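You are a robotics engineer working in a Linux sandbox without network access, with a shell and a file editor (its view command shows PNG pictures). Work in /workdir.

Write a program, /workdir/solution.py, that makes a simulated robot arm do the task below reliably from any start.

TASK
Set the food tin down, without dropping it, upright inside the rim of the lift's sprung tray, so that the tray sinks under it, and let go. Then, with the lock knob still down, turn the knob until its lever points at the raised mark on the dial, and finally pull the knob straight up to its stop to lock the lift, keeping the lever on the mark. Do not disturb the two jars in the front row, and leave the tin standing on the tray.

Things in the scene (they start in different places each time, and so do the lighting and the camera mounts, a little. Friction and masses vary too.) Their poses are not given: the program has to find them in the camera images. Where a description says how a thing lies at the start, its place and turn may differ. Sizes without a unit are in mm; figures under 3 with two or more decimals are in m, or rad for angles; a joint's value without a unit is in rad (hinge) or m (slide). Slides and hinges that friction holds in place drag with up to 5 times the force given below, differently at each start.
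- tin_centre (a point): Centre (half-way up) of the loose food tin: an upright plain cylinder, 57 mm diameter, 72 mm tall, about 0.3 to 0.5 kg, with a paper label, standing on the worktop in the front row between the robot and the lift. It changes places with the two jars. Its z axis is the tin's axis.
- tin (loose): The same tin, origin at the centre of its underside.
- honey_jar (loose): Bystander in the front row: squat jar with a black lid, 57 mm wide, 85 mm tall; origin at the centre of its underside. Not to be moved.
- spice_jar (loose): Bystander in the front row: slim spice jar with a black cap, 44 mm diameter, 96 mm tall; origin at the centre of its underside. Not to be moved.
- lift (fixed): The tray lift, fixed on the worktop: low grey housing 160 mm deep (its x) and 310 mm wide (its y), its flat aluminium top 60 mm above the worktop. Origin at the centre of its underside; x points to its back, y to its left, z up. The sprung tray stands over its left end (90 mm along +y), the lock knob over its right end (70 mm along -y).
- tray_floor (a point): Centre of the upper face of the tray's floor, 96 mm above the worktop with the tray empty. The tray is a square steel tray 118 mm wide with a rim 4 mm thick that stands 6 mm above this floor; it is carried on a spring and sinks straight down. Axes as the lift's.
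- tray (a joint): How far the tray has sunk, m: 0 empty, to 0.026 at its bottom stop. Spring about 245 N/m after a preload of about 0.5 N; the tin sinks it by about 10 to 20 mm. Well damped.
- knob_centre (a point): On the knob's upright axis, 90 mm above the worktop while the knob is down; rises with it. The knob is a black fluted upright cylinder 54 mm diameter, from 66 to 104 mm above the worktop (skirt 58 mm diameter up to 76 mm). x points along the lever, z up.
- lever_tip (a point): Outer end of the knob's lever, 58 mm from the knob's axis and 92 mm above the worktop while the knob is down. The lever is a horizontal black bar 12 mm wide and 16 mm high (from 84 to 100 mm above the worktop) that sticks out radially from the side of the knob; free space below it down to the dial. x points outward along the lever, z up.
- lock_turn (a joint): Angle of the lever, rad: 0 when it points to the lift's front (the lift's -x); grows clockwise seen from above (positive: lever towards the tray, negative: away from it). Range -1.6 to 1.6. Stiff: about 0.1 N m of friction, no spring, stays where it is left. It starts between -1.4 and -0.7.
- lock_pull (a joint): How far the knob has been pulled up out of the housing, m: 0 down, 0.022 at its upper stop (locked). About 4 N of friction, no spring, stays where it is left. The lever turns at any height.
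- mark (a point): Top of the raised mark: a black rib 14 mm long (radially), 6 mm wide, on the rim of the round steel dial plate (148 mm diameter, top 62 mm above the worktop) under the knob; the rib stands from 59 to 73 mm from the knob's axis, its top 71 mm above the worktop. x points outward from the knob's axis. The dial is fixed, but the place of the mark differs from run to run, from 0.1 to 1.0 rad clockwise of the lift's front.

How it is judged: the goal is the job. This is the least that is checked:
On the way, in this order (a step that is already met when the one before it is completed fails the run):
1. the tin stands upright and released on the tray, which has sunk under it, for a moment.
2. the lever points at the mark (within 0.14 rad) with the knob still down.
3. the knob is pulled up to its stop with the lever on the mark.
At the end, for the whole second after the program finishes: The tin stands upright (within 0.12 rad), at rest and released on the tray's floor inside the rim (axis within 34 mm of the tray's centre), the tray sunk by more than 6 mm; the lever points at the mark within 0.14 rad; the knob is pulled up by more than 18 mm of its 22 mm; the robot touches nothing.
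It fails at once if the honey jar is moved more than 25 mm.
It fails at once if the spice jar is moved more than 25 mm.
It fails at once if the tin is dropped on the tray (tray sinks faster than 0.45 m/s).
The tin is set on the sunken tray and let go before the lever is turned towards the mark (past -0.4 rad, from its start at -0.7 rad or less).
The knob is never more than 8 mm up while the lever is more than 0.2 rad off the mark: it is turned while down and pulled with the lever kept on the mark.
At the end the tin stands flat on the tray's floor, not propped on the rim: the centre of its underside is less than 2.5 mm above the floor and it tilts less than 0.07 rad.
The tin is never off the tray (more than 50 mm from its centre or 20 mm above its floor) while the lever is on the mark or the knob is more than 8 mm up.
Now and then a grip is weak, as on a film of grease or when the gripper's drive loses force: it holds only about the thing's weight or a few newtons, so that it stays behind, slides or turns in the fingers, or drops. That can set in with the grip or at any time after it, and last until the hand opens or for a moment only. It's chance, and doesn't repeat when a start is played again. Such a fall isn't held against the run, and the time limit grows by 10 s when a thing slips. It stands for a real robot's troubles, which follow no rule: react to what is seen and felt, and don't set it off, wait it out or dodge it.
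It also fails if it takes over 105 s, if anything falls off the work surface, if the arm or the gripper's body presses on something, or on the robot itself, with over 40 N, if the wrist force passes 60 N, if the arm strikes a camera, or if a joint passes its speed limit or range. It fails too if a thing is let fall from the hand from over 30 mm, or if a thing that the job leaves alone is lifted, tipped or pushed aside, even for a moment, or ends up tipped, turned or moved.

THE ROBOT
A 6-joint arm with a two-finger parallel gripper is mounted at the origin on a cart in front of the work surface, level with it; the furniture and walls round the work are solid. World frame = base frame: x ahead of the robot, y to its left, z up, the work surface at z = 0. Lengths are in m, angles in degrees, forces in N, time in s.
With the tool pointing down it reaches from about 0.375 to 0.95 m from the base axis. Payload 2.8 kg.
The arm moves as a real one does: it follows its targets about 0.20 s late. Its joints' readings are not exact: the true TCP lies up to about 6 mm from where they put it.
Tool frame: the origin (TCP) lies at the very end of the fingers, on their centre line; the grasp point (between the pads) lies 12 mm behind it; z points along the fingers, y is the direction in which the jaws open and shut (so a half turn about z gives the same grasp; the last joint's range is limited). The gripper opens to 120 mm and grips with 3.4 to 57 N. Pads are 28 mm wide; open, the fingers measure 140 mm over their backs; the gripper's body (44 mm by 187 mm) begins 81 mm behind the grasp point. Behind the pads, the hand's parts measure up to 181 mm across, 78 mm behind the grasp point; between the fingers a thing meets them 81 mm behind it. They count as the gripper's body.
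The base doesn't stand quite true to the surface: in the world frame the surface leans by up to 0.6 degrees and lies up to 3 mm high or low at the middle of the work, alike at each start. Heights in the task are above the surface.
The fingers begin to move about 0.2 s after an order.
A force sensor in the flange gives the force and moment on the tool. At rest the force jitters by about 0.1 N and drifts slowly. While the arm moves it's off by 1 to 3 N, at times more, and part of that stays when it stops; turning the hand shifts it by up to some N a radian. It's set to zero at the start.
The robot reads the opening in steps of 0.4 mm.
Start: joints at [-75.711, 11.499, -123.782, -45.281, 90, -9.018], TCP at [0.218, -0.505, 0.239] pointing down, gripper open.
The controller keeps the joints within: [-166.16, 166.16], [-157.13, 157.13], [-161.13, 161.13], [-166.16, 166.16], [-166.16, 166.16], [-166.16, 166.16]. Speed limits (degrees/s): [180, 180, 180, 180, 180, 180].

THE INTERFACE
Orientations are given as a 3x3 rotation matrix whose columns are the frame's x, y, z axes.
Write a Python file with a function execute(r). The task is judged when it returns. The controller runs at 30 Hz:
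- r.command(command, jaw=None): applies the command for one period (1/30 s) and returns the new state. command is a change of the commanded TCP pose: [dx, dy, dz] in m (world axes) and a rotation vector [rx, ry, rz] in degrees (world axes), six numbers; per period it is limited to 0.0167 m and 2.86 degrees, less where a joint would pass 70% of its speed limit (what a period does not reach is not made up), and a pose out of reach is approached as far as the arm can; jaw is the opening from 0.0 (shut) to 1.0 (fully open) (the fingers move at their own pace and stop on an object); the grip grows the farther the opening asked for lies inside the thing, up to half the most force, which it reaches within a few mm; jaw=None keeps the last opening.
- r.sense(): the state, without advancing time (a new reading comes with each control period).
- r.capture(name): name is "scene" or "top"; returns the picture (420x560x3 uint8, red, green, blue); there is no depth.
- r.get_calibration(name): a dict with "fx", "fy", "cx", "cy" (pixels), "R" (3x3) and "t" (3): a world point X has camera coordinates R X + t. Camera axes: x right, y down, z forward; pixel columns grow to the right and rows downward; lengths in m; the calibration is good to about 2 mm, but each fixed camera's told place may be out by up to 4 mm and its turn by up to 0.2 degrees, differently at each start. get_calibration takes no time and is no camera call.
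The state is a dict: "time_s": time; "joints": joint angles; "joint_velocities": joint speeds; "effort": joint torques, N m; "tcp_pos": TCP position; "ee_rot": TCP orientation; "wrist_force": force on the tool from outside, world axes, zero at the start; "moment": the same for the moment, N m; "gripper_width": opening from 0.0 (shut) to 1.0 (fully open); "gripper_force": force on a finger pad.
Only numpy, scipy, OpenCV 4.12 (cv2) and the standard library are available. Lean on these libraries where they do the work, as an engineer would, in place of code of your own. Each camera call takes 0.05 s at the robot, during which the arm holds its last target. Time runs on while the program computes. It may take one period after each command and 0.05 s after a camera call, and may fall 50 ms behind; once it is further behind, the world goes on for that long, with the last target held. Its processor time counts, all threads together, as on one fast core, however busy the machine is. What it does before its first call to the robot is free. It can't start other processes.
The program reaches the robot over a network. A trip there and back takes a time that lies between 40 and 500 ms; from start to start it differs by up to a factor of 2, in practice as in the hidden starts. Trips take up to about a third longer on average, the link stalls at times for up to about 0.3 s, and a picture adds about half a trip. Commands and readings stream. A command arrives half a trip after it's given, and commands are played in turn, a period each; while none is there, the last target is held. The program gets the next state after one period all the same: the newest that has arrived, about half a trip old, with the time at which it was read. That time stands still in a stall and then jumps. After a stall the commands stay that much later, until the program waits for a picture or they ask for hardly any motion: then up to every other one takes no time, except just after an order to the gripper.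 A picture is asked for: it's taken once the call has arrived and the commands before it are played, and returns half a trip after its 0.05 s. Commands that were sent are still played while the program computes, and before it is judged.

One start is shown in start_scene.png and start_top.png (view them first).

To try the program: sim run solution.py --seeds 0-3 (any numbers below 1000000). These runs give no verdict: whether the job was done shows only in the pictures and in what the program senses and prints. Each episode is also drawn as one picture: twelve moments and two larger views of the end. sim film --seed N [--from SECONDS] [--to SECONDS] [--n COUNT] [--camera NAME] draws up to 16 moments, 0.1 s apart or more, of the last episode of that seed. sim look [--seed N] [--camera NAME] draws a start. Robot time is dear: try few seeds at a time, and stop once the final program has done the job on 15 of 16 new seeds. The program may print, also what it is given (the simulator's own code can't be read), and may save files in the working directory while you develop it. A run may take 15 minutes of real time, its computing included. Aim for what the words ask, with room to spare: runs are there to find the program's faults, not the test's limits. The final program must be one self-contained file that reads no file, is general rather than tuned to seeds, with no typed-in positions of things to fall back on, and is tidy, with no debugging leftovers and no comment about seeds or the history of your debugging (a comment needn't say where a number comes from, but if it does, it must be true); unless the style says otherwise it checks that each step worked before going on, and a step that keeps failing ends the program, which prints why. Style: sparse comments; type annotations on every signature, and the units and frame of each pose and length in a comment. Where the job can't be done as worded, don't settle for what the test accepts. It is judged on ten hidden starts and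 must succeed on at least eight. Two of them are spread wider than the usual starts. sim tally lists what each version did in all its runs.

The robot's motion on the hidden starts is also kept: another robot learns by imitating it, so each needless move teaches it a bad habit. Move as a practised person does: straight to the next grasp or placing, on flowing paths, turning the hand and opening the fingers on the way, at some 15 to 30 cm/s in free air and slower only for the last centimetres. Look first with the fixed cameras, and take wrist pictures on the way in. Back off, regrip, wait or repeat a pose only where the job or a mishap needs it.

View /workdir/start_scene.png

View /workdir/start_top.png

```bash
cd /workdir; ls -la; sim --help; sim run --help; sim look --help; sim film --help; nproc; python3 -V
```

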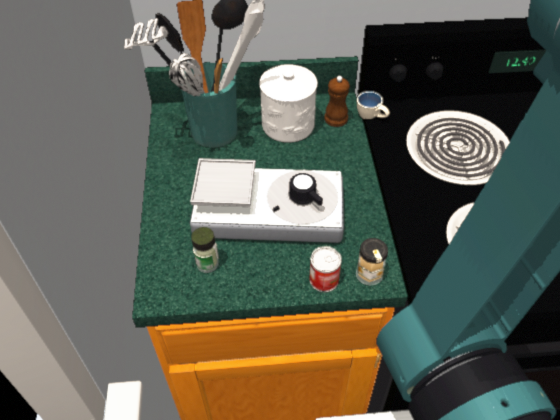

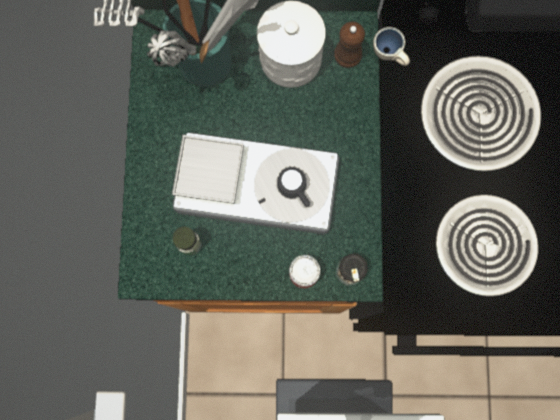

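```text
total 712
drwxr-xr-x  3 agent agent   4096 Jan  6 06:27 .
drwxr-xr-x 23 root  root    4096 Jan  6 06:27 ..
drwxr-xr-x  2 agent agent   4096 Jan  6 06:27 pics
-rw-r--r--  1 agent agent 312717 Jan  1  1970 start_scene.png
-rw-r--r--  1 agent agent 398845 Jan  1  1970 start_top.png
usage: sim [-h] {run,look,film,tally} ...

positional arguments:
  {run,look,film,tally}

options:
  -h, --help            show this help message and exit
usage: sim run [-h] [--seeds SEEDS] [--film] program

positional arguments:
  program

options:
  -h, --help     show this help message and exit
  --seeds SEEDS
  --film
usage: sim look [-h] [--seed SEED] [--camera CAMERA]

options:
  -h, --help       show this help message and exit
  --seed SEED
  --camera CAMERA
usage: sim film [-h] [--seed SEED] [--from START] [--to STOP] [--n N]
                [--camera CAMERA]

options:
  -h, --help       show this help message and exit
  --seed SEED
  --from START
  --to STOP
  --n N
  --camera CAMERA
4
Python 3.13.15
```

```bash
cd /workdir; sim look --seed 1; sim look --seed 2 --camera top; ls -la pics; python3 -c "import cv2,scipy,numpy;print(cv2.__version__,scipy.__version__,numpy.__version__)"; pip list 2>/dev/null | head -30
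```

```text
picture: /workdir/pics/look_1.png
picture: /workdir/pics/look_2.png
total 712
drwxr-xr-x 2 agent agent   4096 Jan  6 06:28 .
drwxr-xr-x 3 agent agent   4096 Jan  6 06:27 ..
-rw-r--r-- 1 agent agent 311876 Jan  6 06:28 look_1.png
-rw-r--r-- 1 agent agent 403800 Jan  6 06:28 look_2.png
4.12.0 1.16.1 2.3.5
```

```bash
cd /workdir; mkdir -p data; cat > grab.py <<'E'
import pickle, time, numpy as np, os
def execute(r):
    d={}
    s0=r.sense(); print(s0)
    for n in ("scene","top"):
        d[n]=[r.capture(n) for _ in range(2)]; d[n+"_cal"]=r.get_calibration(n)
        print(n,d[n+"_cal"], r.sense()["time_s"])
    k=len(os.listdir("/workdir/data"))
    pickle.dump(d,open(f"/workdir/data/g_{time.time():.3f}.pkl","wb"))
E
sim run grab.py --seeds 0-3; ls data pics
```

```text
seed 0: ran (2.5 s)
  peaks (forces smoothed over 0.04 s; joint_speed as a share of its limit): {'wrist_N': 1.05, 'joint_speed': 0.01}
  printed:
    {'time_s': 0.0, 'joints': array([ -75.71401488,   11.7877792 , -124.16446868,  -45.00585865,
             89.99889578,   -9.02084372]), 'joint_velocities': array([ 0.01289758,  0.8081101 , -1.47427979,  0.89091037, -0.26583987,
           -0.02136607]), 'effort': array([ 6.60436590e-02, -2.33984908e+01,  1.51345132e+01, -3.79915839e+00,
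            3.30652802e-03,  2.09762165e-03]), 'tcp_pos': array([ 0.21636316, -0.5002675 ,  0.2317897 ]), 'ee_rot': array([[ 0.39562171, -0.91840443, -0.00409441],
           [-0.91826862, -0.39563454,  0.01600134],
           [-0.01631559, -0.00257071, -0.99986359]]), 'wrist_force': array([0., 0., 0.]), 'moment': array([-4.75420733e-05, -6.68932160e-04,  4.04644020e-04]), 'gripper_force': 0.0, 'gripper_width': 0.9997834776815455}
    scene {'fx': 591.3700438242286, 'fy': 591.3700438242286, 'cx': 287.74550191129555, 'cy': 199.1896139902549, 'R': array([[-0.13750097, -0.99044709, -0.01039405],
           [-0.76038926,  0.11227578, -0.63968924],
           [ 0.63474535, -0.08005436, -0.76856336]]), 't': array([0.20877715, 0.43219675, 0.88878711])} 0.5167
    top {'fx': 691.8969632999533, 'fy': 691.8969632999533, 'cx': 288.3131994870315, 'cy': 203.02206451994854, 'R': array([[-3.06516144e-03, -9.99933421e-01,  1.11246406e-02],
           [-9.78252551e-01,  6.91117641e-04, -2.07416173e-01],
           [ 2.07394675e-01, -1.15184721e-02, -9.78189539e-01]]), 't': array([0.16881973, 0.55698   , 1.28133171])} 1.1167
seed 1: ran (2.69 s)
  peaks (forces smoothed over 0.04 s; joint_speed as a share of its limit): {'wrist_N': 1.05, 'joint_speed': 0.01}
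  printed:
    {'time_s': 0.0, 'joints': array([ -75.71285072,   11.7888461 , -124.16609221,  -45.00701745,
             89.99922464,   -9.01776443]), 'joint_velocities': array([-0.1380227 ,  0.91449838, -1.4420911 ,  0.97265813,  0.15412418,
            0.16906067]), 'effort': array([ 6.72010633e-02, -2.34054897e+01,  1.51371548e+01, -3.79836577e+00,
            9.20440282e-03,  4.93294568e-03]), 'tcp_pos': array([ 0.21637187, -0.50025179,  0.23177082]), 'ee_rot': array([[ 0.3955909 , -0.91841769, -0.00409577],
           [-0.91828144, -0.39560369,  0.01602857],
           [-0.01634122, -0.00257969, -0.99986315]]), 'wrist_force': array([0., 0., 0.]), 'moment': array([0.0077533 , 0.00516857, 0.00292153]), 'gripper_force': 0.0, 'gripper_width': 0.9997834776815455}
    scene {'fx': 591.3700438242286, 'fy': 591.3700438242286, 'cx': 287.74550191129555, 'cy': 199.1896139902549, 'R': array([[-0.09936998, -0.99503387,  0.00576152],
           [-0.75788001,  0.07193188, -0.64841629],
           [ 0.64478174, -0.06879965, -0.76126416]]), 't': array([0.22142959, 0.46354708, 0.87599496])} 0.6
    top {'fx': 691.8969632999533, 'fy': 691.8969632999533, 'cx': 288.3131994870315, 'cy': 203.02206451994854, 'R': array([[-0.01909164, -0.99971251,  0.01450527],
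           [-0.98289029,  0.0161081 , -0.18348624],
           [ 0.18319984, -0.01776014, -0.98291525]]), 't': array([0.15725235, 0.52462992, 1.29235344])} 1.2917
seed 2: ran (3.02 s)
  peaks (forces smoothed over 0.04 s; joint_speed as a share of its limit): {'wrist_N': 1.05, 'joint_speed': 0.01}
  printed:
    {'time_s': 0.0, 'joints': array([ -75.71128375,   11.78888595, -124.16534347,  -45.00596721,
             89.99795806,   -9.01683046]), 'joint_velocities': array([-0.16523839,  0.77823835, -1.11694124,  1.06048384,  0.04837535,
           -0.18184137]), 'effort': array([ 6.60628326e-02, -2.34101943e+01,  1.51343046e+01, -3.79926479e+00,
            3.79082266e-03, -3.88189641e-03]), 'tcp_pos': array([ 0.21638093, -0.50024924,  0.23177276]), 'ee_rot': array([[ 0.39560101, -0.91841324, -0.0041191 ],
           [-0.91827692, -0.39561418,  0.01602878],
           [-0.01635061, -0.00255853, -0.99986305]]), 'wrist_force': array([0., 0., 0.]), 'moment': array([-0.00011902,  0.00112639,  0.0008494 ]), 'gripper_force': 0.0, 'gripper_width': 0.9997834776815455}
    scene {'fx': 591.3700438242286, 'fy': 591.3700438242286, 'cx': 287.74550191129555, 'cy': 199.1896139902549, 'R': array([[-0.1069903 , -0.99420681,  0.01029033],
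           [-0.76295539,  0.07545926, -0.64203191],
           [ 0.637536  , -0.07654225, -0.76660885]]), 't': array([0.19372002, 0.44621785, 0.89723229])} 0.725
    top {'fx': 691.8969632999533, 'fy': 691.8969632999533, 'cx': 288.3131994870315, 'cy': 203.02206451994854, 'R': array([[-0.02857703, -0.99959002,  0.00177473],
           [-0.9790853 ,  0.02763295, -0.20156488],
           [ 0.2014332 , -0.00749773, -0.97947356]]), 't': array([0.17048191, 0.53659977, 1.3099641 ])} 1.5917
seed 3: ran (2.78 s)
  peaks (forces smoothed over 0.04 s; joint_speed as a share of its limit): {'wrist_N': 1.05, 'joint_speed': 0.01}
  printed:
    {'time_s': 0.0, 'joints': array([ -75.71241285,   11.78867648, -124.16650623,  -45.00609951,
             90.00079149,   -9.01837784]), 'joint_velocities': array([-0.20117972,  0.98506965, -1.23184149,  1.10392739, -0.1269788 ,
           -0.13059022]), 'effort': array([ 6.15957229e-02, -2.34180987e+01,  1.51331022e+01, -3.79327691e+00,
            6.30941885e-03, -8.02680316e-04]), 'tcp_pos': array([ 0.21638025, -0.50024146,  0.231766  ]), 'ee_rot': array([[ 0.39560769, -0.91841056, -0.0040744 ],
           [-0.91827393, -0.39562006,  0.01605495],
           [-0.01635694, -0.00261005, -0.99986281]]), 'wrist_force': array([0., 0., 0.]), 'moment': array([-0.00610375,  0.00095601,  0.00465304]), 'gripper_force': 0.0, 'gripper_width': 0.9997834776815455}
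    scene {'fx': 591.3700438242286, 'fy': 591.3700438242286, 'cx': 287.74550191129555, 'cy': 199.1896139902549, 'R': array([[-0.0685006 , -0.99728987,  0.02684351],
           [-0.76575266,  0.03531226, -0.64216502],
           [ 0.63947677, -0.06454418, -0.76609628]]), 't': array([0.19817816, 0.4638911 , 0.8925297 ])} 0.6167
    top {'fx': 691.8969632999533, 'fy': 691.8969632999533, 'cx': 288.3131994870315, 'cy': 203.02206451994854, 'R': array([[-0.01235886, -0.99991705,  0.00362742],
           [-0.98168136,  0.01144353, -0.1901861 ],
           [ 0.19012881, -0.00591145, -0.98174136]]), 't': array([0.16325027, 0.53847327, 1.30836944])} 1.3667
4 run
data:
g_1799216902.369.pkl
g_1799216902.450.pkl
g_1799216902.992.pkl
g_1799216903.028.pkl

pics:
look_1.png
look_2.png
```

```bash
cd /workdir; cat > grab.py <<'E'
import pickle, time, numpy as np, os
def execute(r):
    d={}
    for n in ("scene","top"):
        d[n]=[r.capture(n)]; d[n+"_cal"]=r.get_calibration(n)
    k="%.5f"%d["top_cal"]["t"][0]
    print(k)
    pickle.dump(d,open(f"/workdir/data/h_{k}.pkl","wb"))
E
sim run grab.py --seeds 4-23 | grep -v -e peaks -e printed | paste - - > seeds.txt; cat seeds.txt
cat > common.py <<'E'
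import pickle,glob,numpy as np,cv2,re
def load():
    out={}
    known={'0.16882':0,'0.15725':1,'0.17048':2,'0.16325':3}
    for l in open('seeds.txt'):
        m=re.match(r'seed (\d+):.*\s(-?\d\.\d{5})',l)
        if m: known[m.group(2)]=int(m.group(1))
    for f in glob.glob('data/[gh]_*.pkl'):
        d=pickle.load(open(f,'rb')); k="%.5f"%d["top_cal"]["t"][0]
        if k in known: out[known[k]]=d
    return dict(sorted(out.items()))
E
python3 -c "
from common import *
D=load();print(D.keys())
for n,(x0,y0) in (('top',(100,90)),('scene',(110,100))):
    t=[cv2.resize(d[n][0][y0:y0+240,x0:x0+320,::-1],None,fx=1.25,fy=1.25,interpolation=cv2.INTER_CUBIC) for d in D.values()]
    cv2.imwrite(f'pics/all_{n}.png',np.vstack([np.hstack(t[i:i+4]) for i in range(0,24,4)]))
"
```

View /workdir/pics/all_top.png

View /workdir/pics/all_scene.png

```text
seed 4: ran (1.96 s)	    0.18452
seed 5: ran (1.92 s)	    0.17122
seed 6: ran (1.94 s)	    0.13379
seed 7: ran (1.85 s)	    0.13928
seed 8: ran (2.09 s)	    0.19776
seed 9: ran (1.97 s)	    0.12705
seed 10: ran (2.18 s)	    0.19900
seed 11: ran (1.98 s)	    0.14811
seed 12: ran (2.02 s)	    0.13973
seed 13: ran (2.11 s)	    0.17142
seed 14: ran (1.85 s)	    0.15792
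seed 15: ran (1.89 s)	    0.13128
seed 16: ran (1.98 s)	    0.14213
seed 17: ran (2.13 s)	    0.16790
seed 18: ran (2.09 s)	    0.13644
seed 19: ran (2.17 s)	    0.15562
seed 20: ran (2.08 s)	    0.14459
seed 21: ran (1.91 s)	    0.14157
seed 22: ran (1.97 s)	    0.14038
seed 23: ran (2.18 s)	    0.17259
20 run	
dict_keys([0, 1, 2, 3, 4, 5, 6, 7, 8, 9, 10, 11, 12, 13, 14, 15, 16, 17, 18, 19, 20, 21, 22, 23])
```

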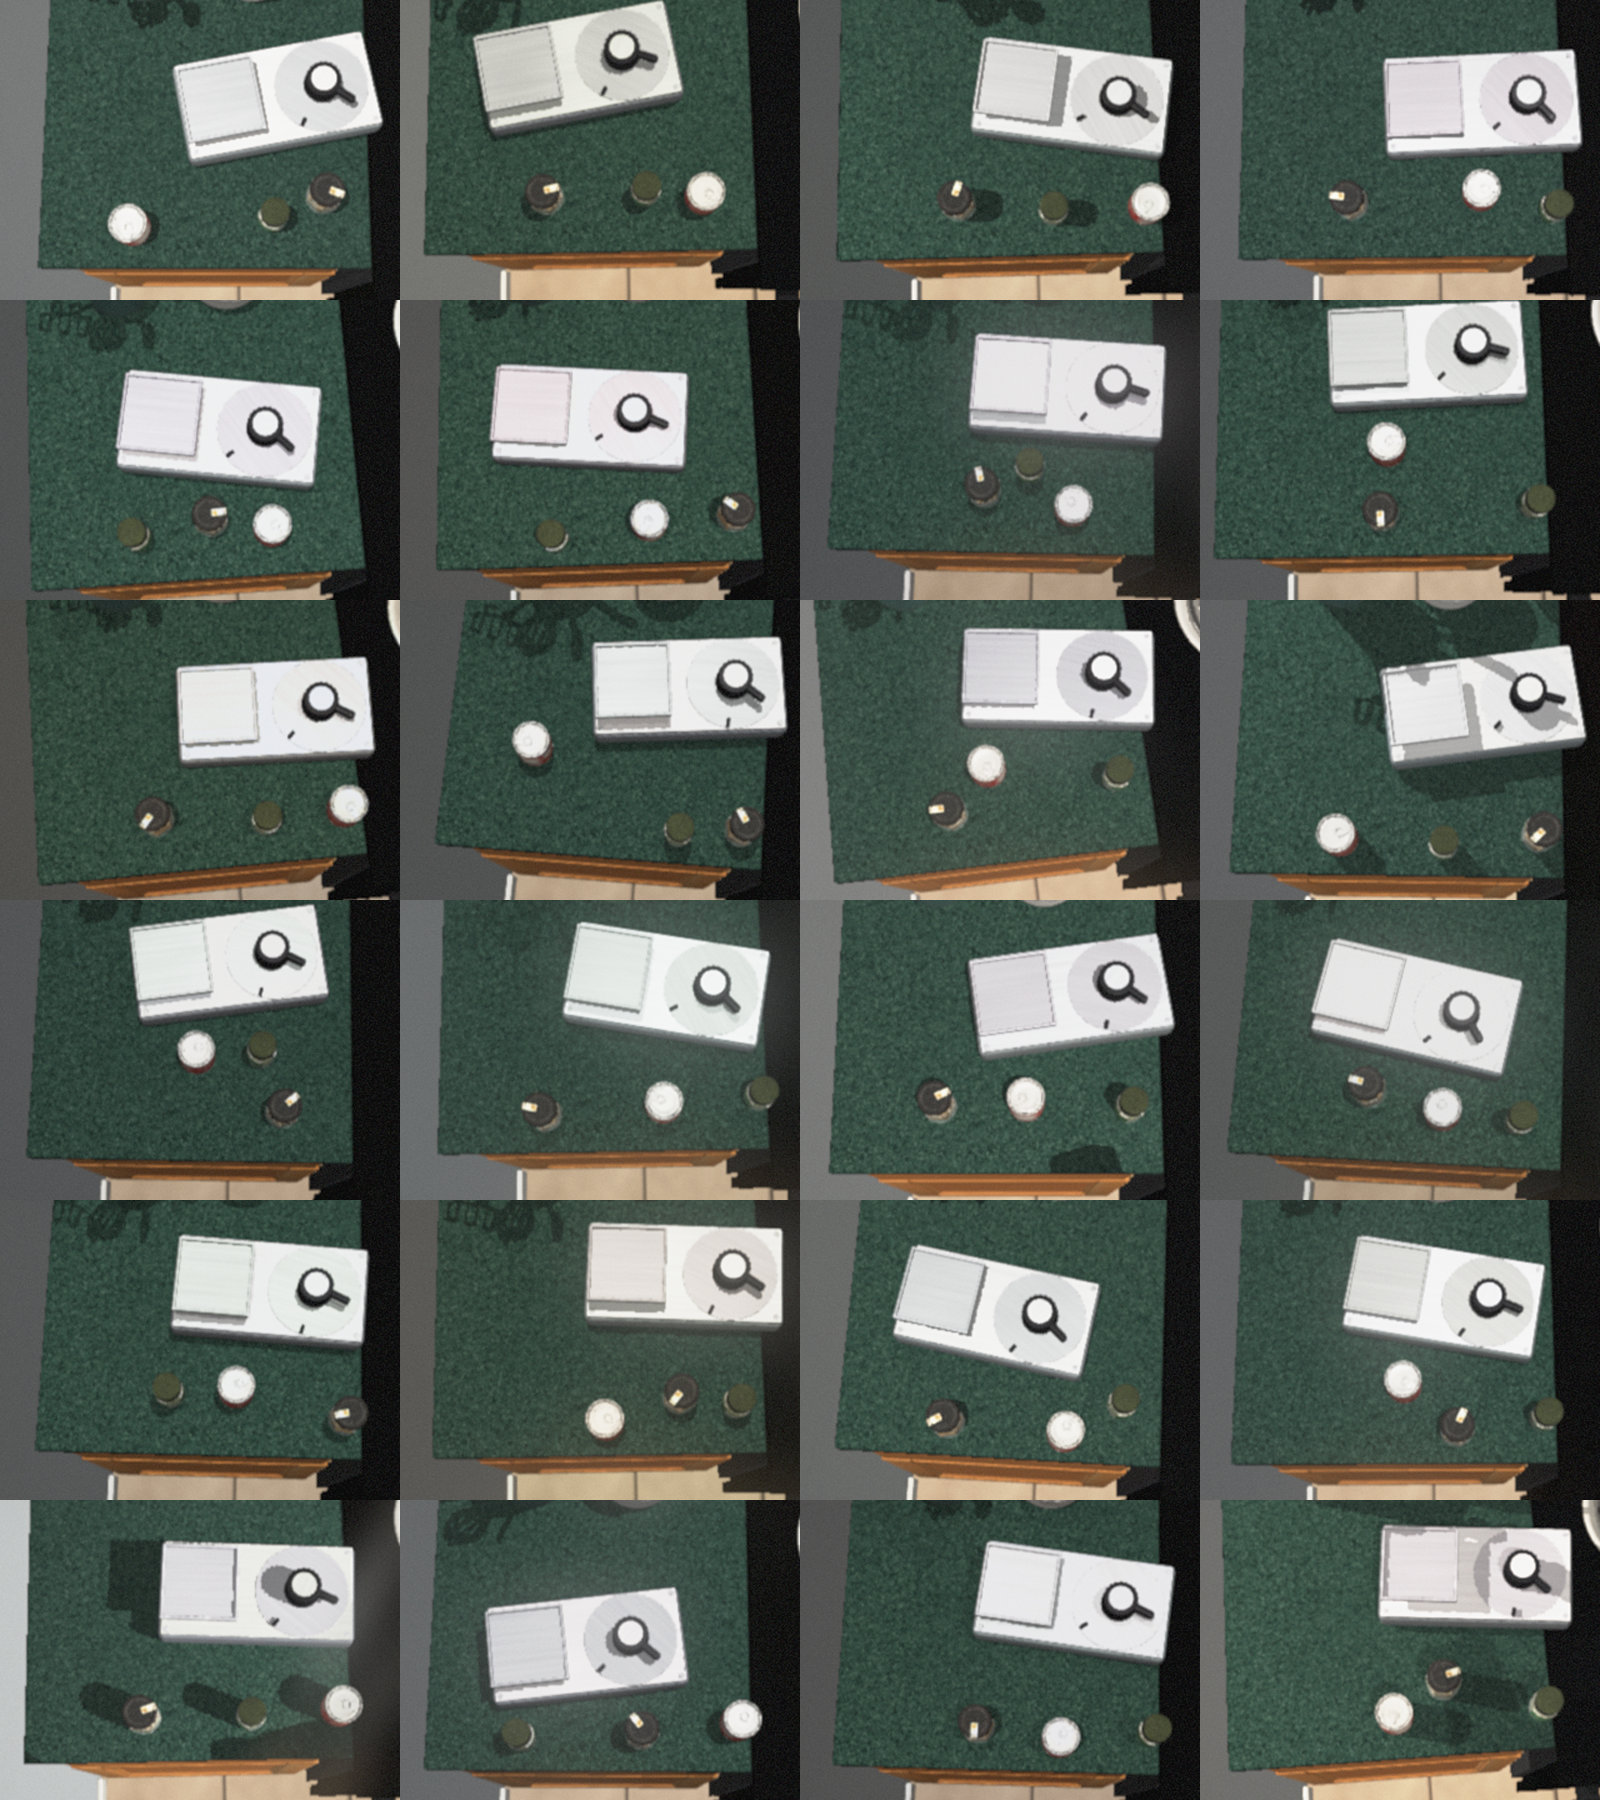

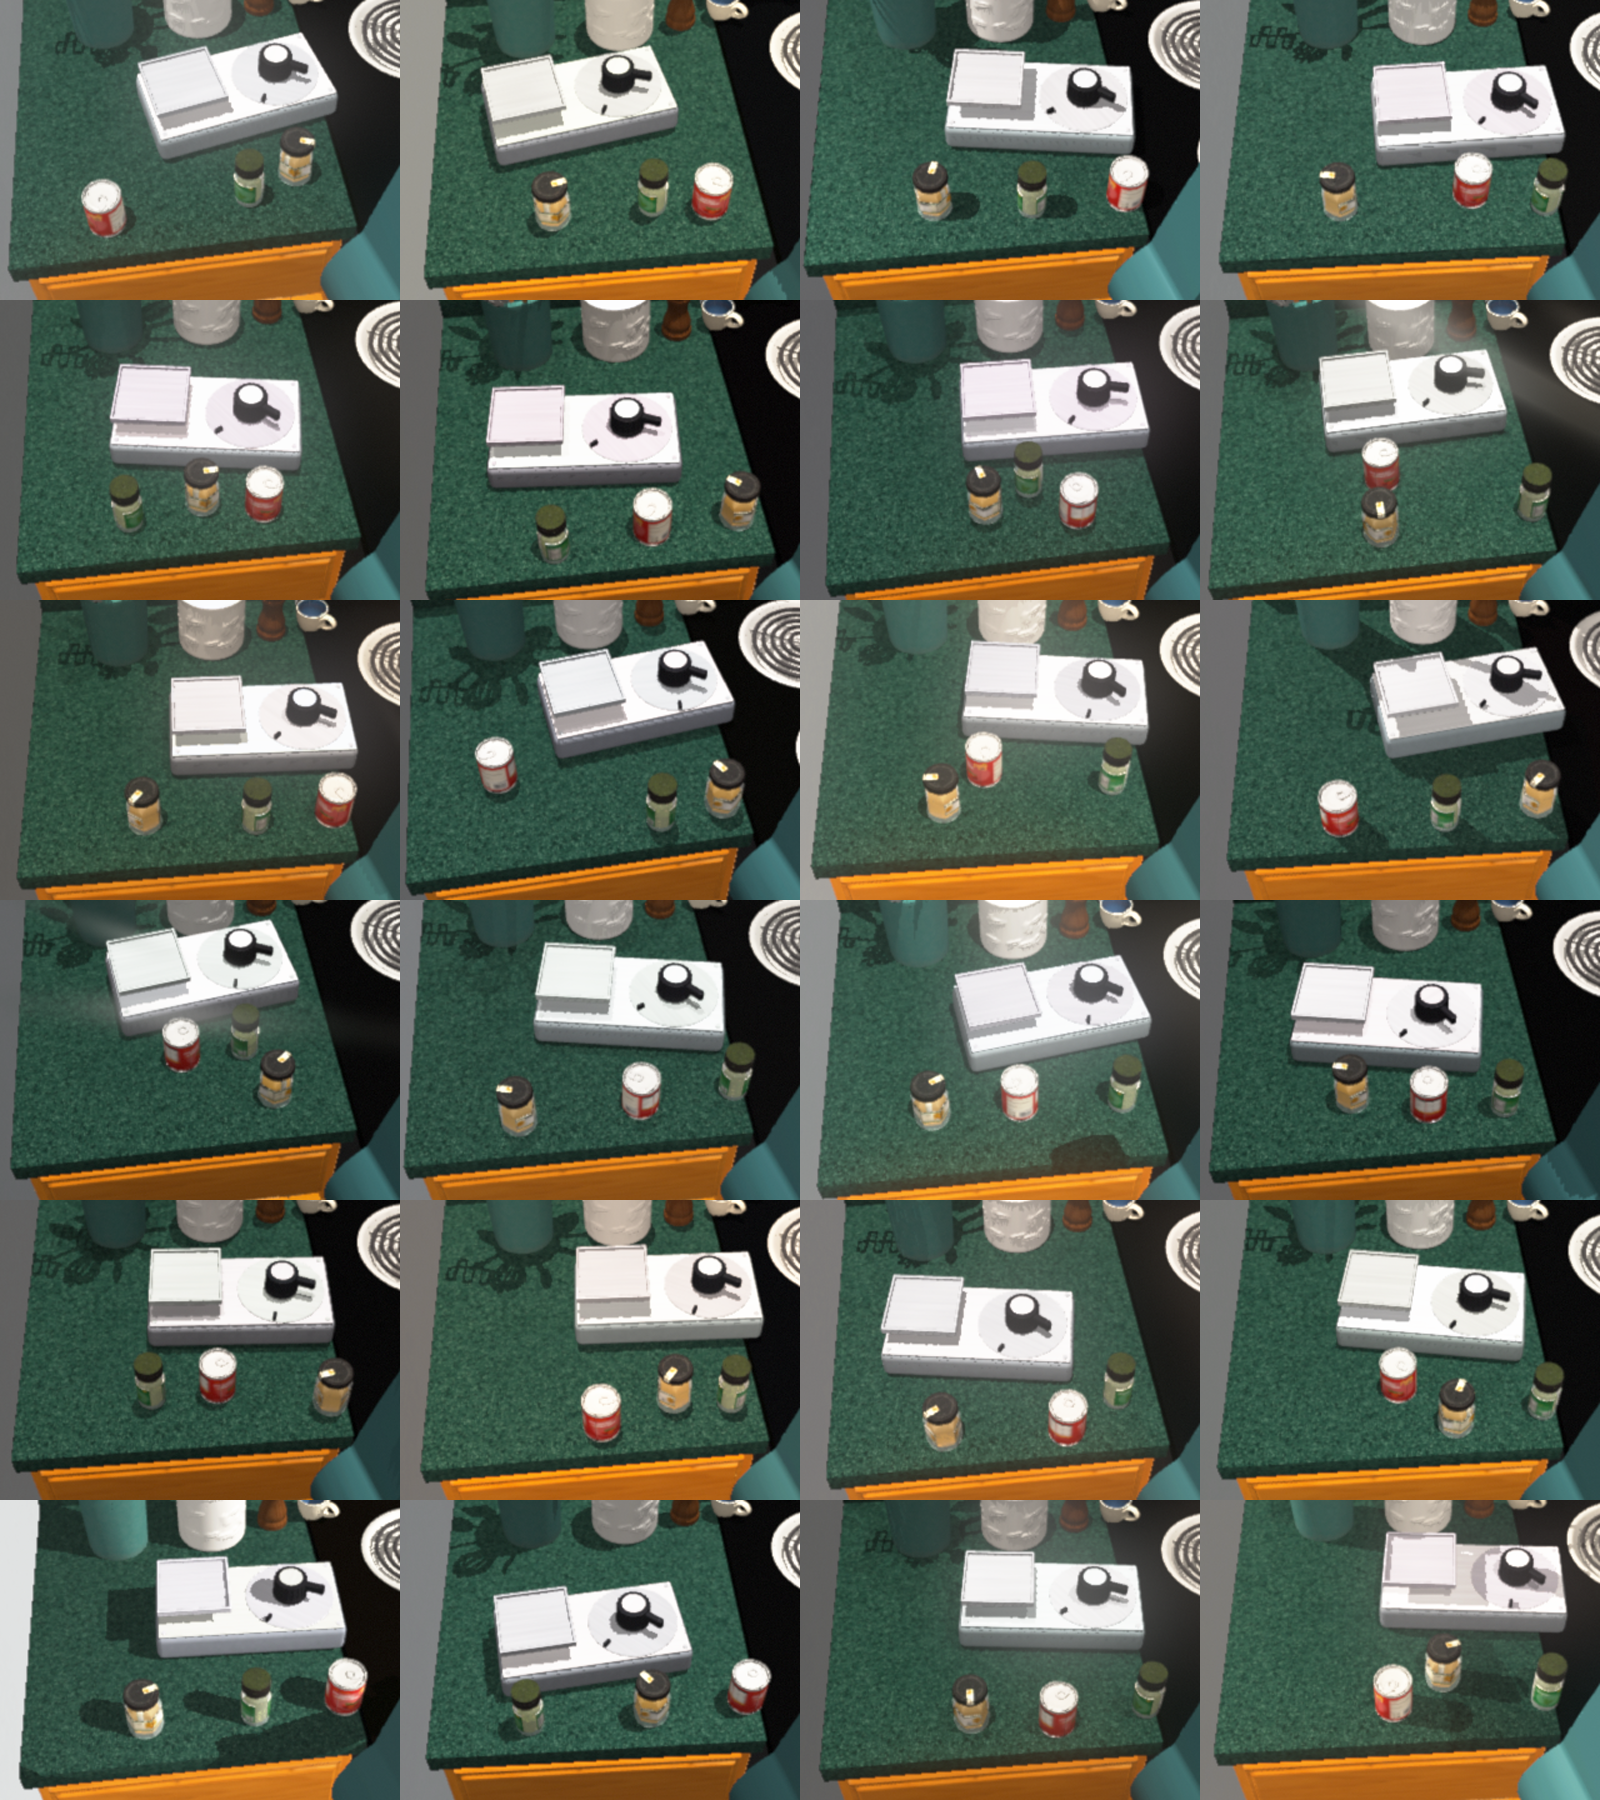

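```bash
cd /workdir; cat >> common.py <<'E'
def rect(img,c,z,x0=0.30,x1=0.85,y0=-0.15,y1=0.5,res=0.001):
    K=np.array([[c['fx'],0,c['cx']],[0,c['fy'],c['cy']],[0,0,1]])
    R,t=c['R'],c['t']
    H=K@np.c_[R[:,0],R[:,1],R[:,2]*z+t]@np.array([[0,-res,x1],[-res,0,y1],[0,0,1]])
    return cv2.warpPerspective(img,H,(int((y1-y0)/res),int((x1-x0)/res)),flags=cv2.INTER_CUBIC|cv2.WARP_INVERSE_MAP)
E
python3 -c "
from common import *
D=load()
for n in ('top','scene'):
  c=D[0][n+'_cal'];print(n,-c['R'].T@c['t'])
rows=[np.hstack([rect(D[s][n][0],D[s][n+'_cal'],0.085,res=0.0008)[...,::-1] for n in ('top','scene')]) for s in (6,11,23)]
cv2.imwrite('pics/r.png',np.vstack(rows))
"
```

View /workdir/pics/r.png

```text
top [0.27964319 0.18318253 1.36703387]
scene [-0.20680866  0.22940878  0.96173087]
```

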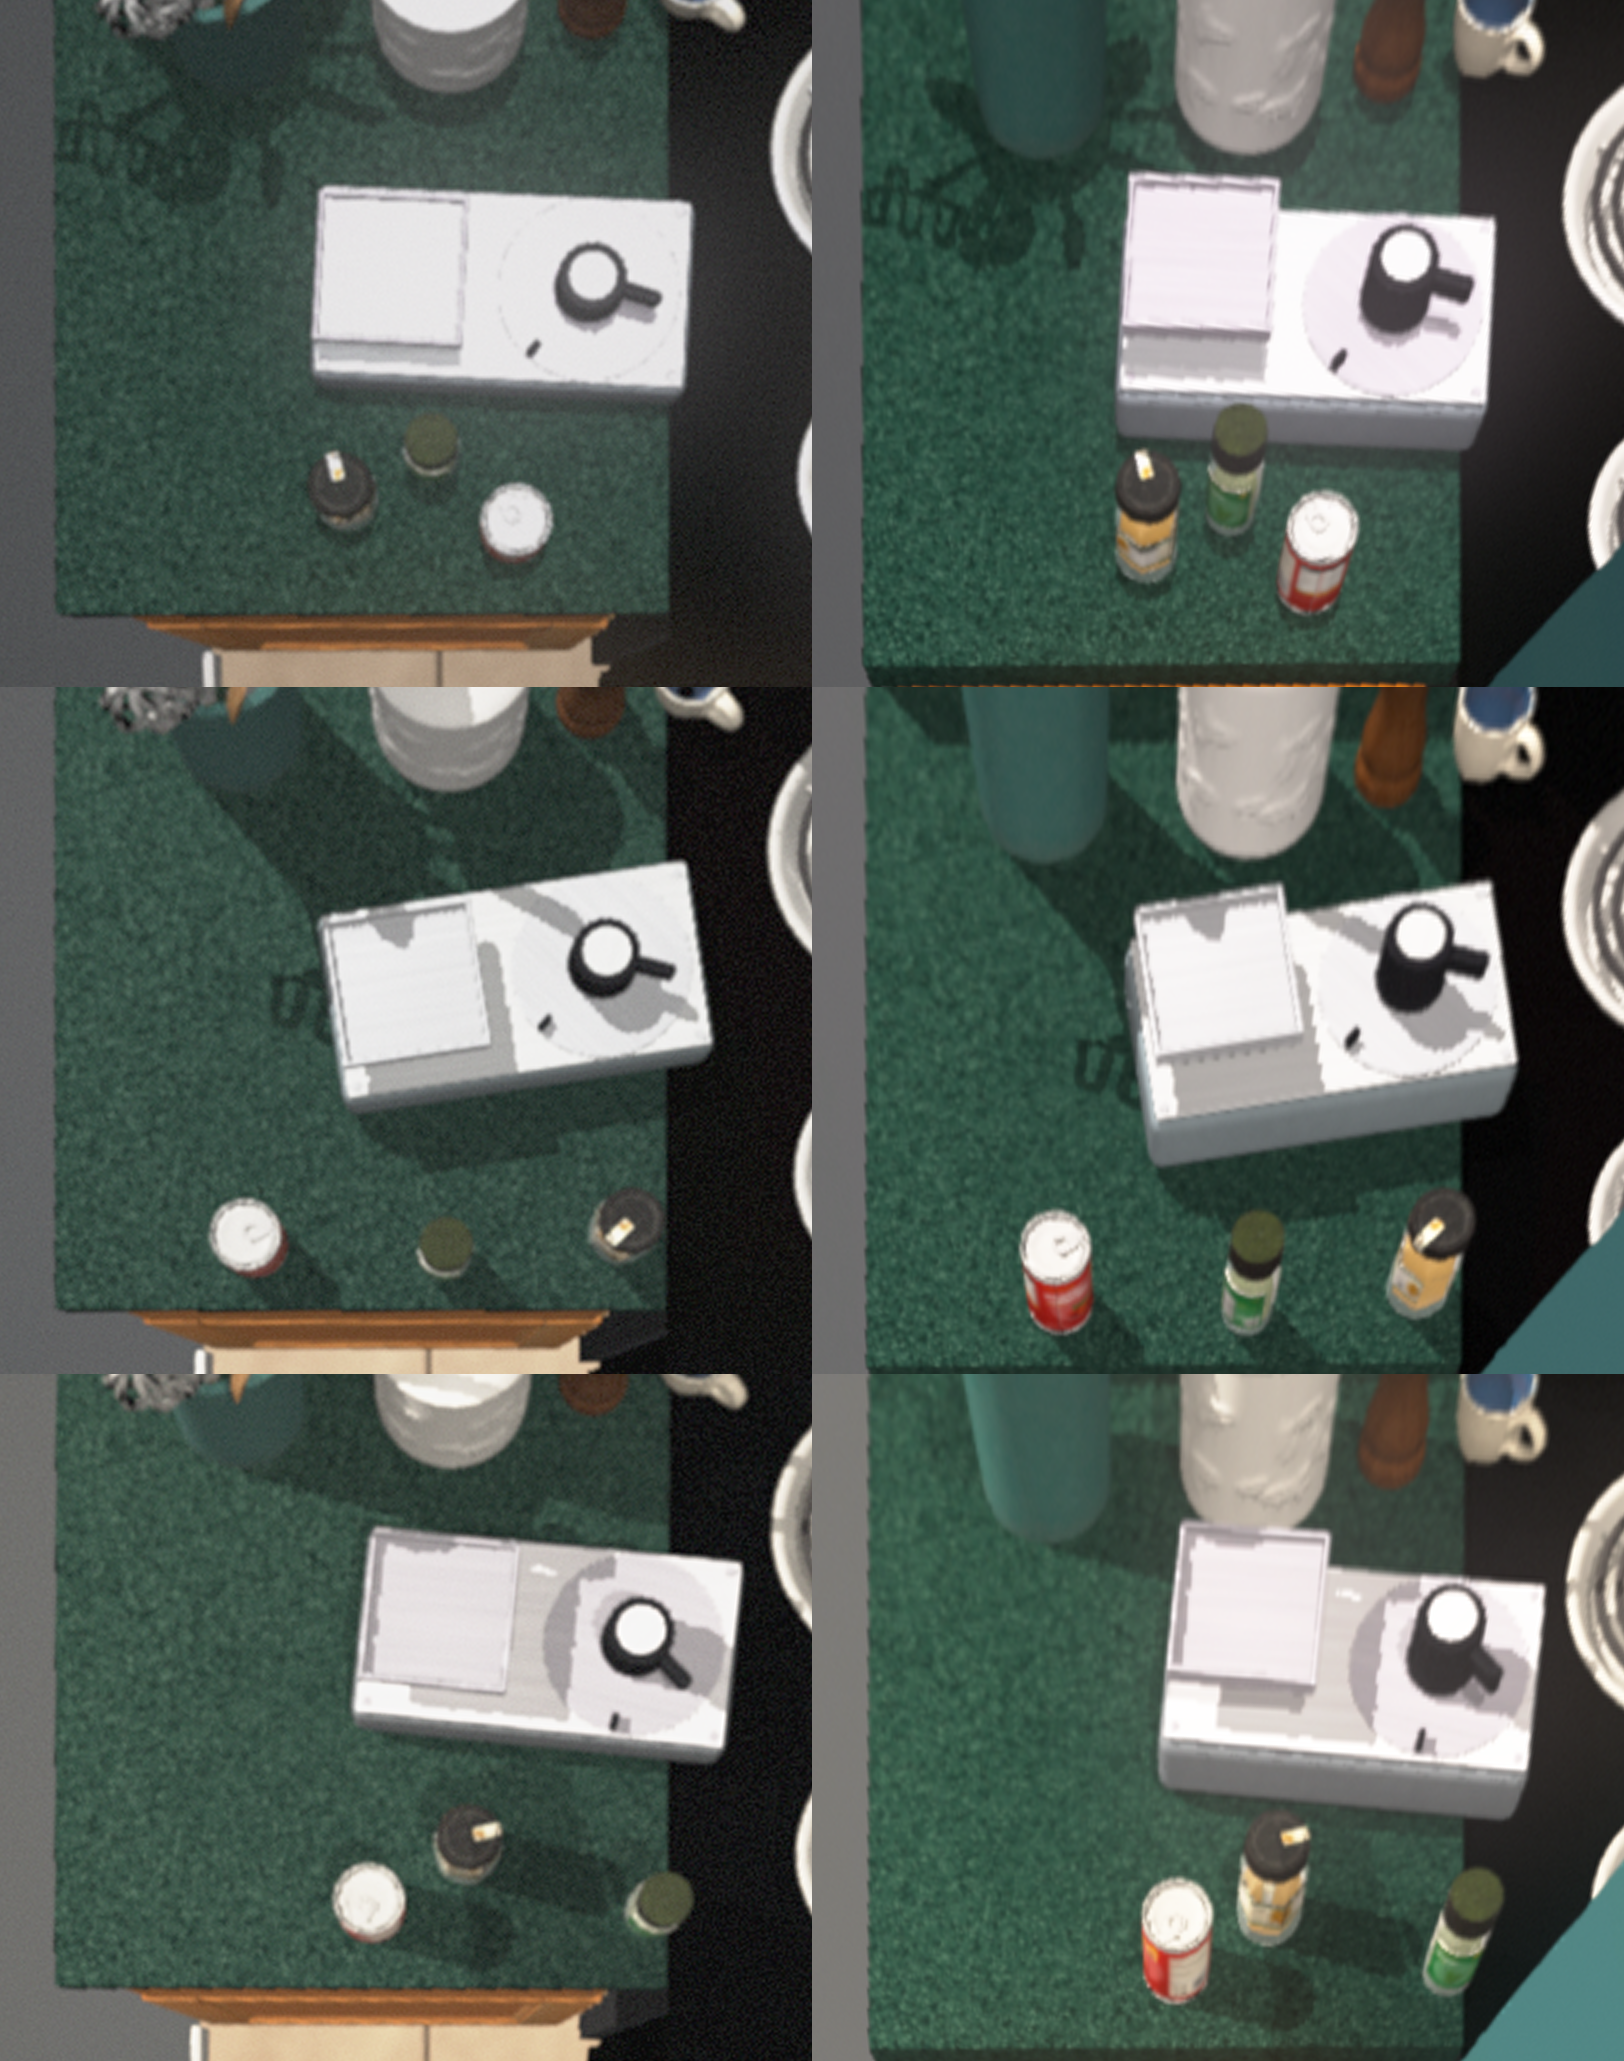

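```bash
cd /workdir; python3 -c "
from common import *
D=load()
rows=[]
for s in (6,15,20,23,12):
  rows.append(np.hstack([cv2.resize(D[s][n][0][90:330,110:430,::-1],None,fx=2.6,fy=2.6,interpolation=cv2.INTER_NEAREST)[60:600] for n in ('top','scene')]))
cv2.imwrite('pics/r.png',np.vstack(rows[1:4]))
# chroma views
t=[]
for s in (0,6,7,11,12,15,20,23):
  for n in ('top','scene'):
    im=cv2.GaussianBlur(rect(D[s][n][0],D[s][n+'_cal'],0.09,x0=.33,x1=.6,y0=-.15,y1=.45,res=0.0015).astype(np.float32),(0,0),1.5)
    L=np.log(im+12)
    a=L[...,0]-L[...,1]; b=L[...,1]-L[...,2]
    t.append(np.hstack([np.clip(a*250+160,0,255),np.clip(b*250+80,0,255)]))
cv2.imwrite('pics/c.png',np.vstack([np.hstack(t[i:i+2]) for i in range(0,16,2)]).astype(np.uint8))
"
```

View /workdir/pics/r.png

View /workdir/pics/c.png

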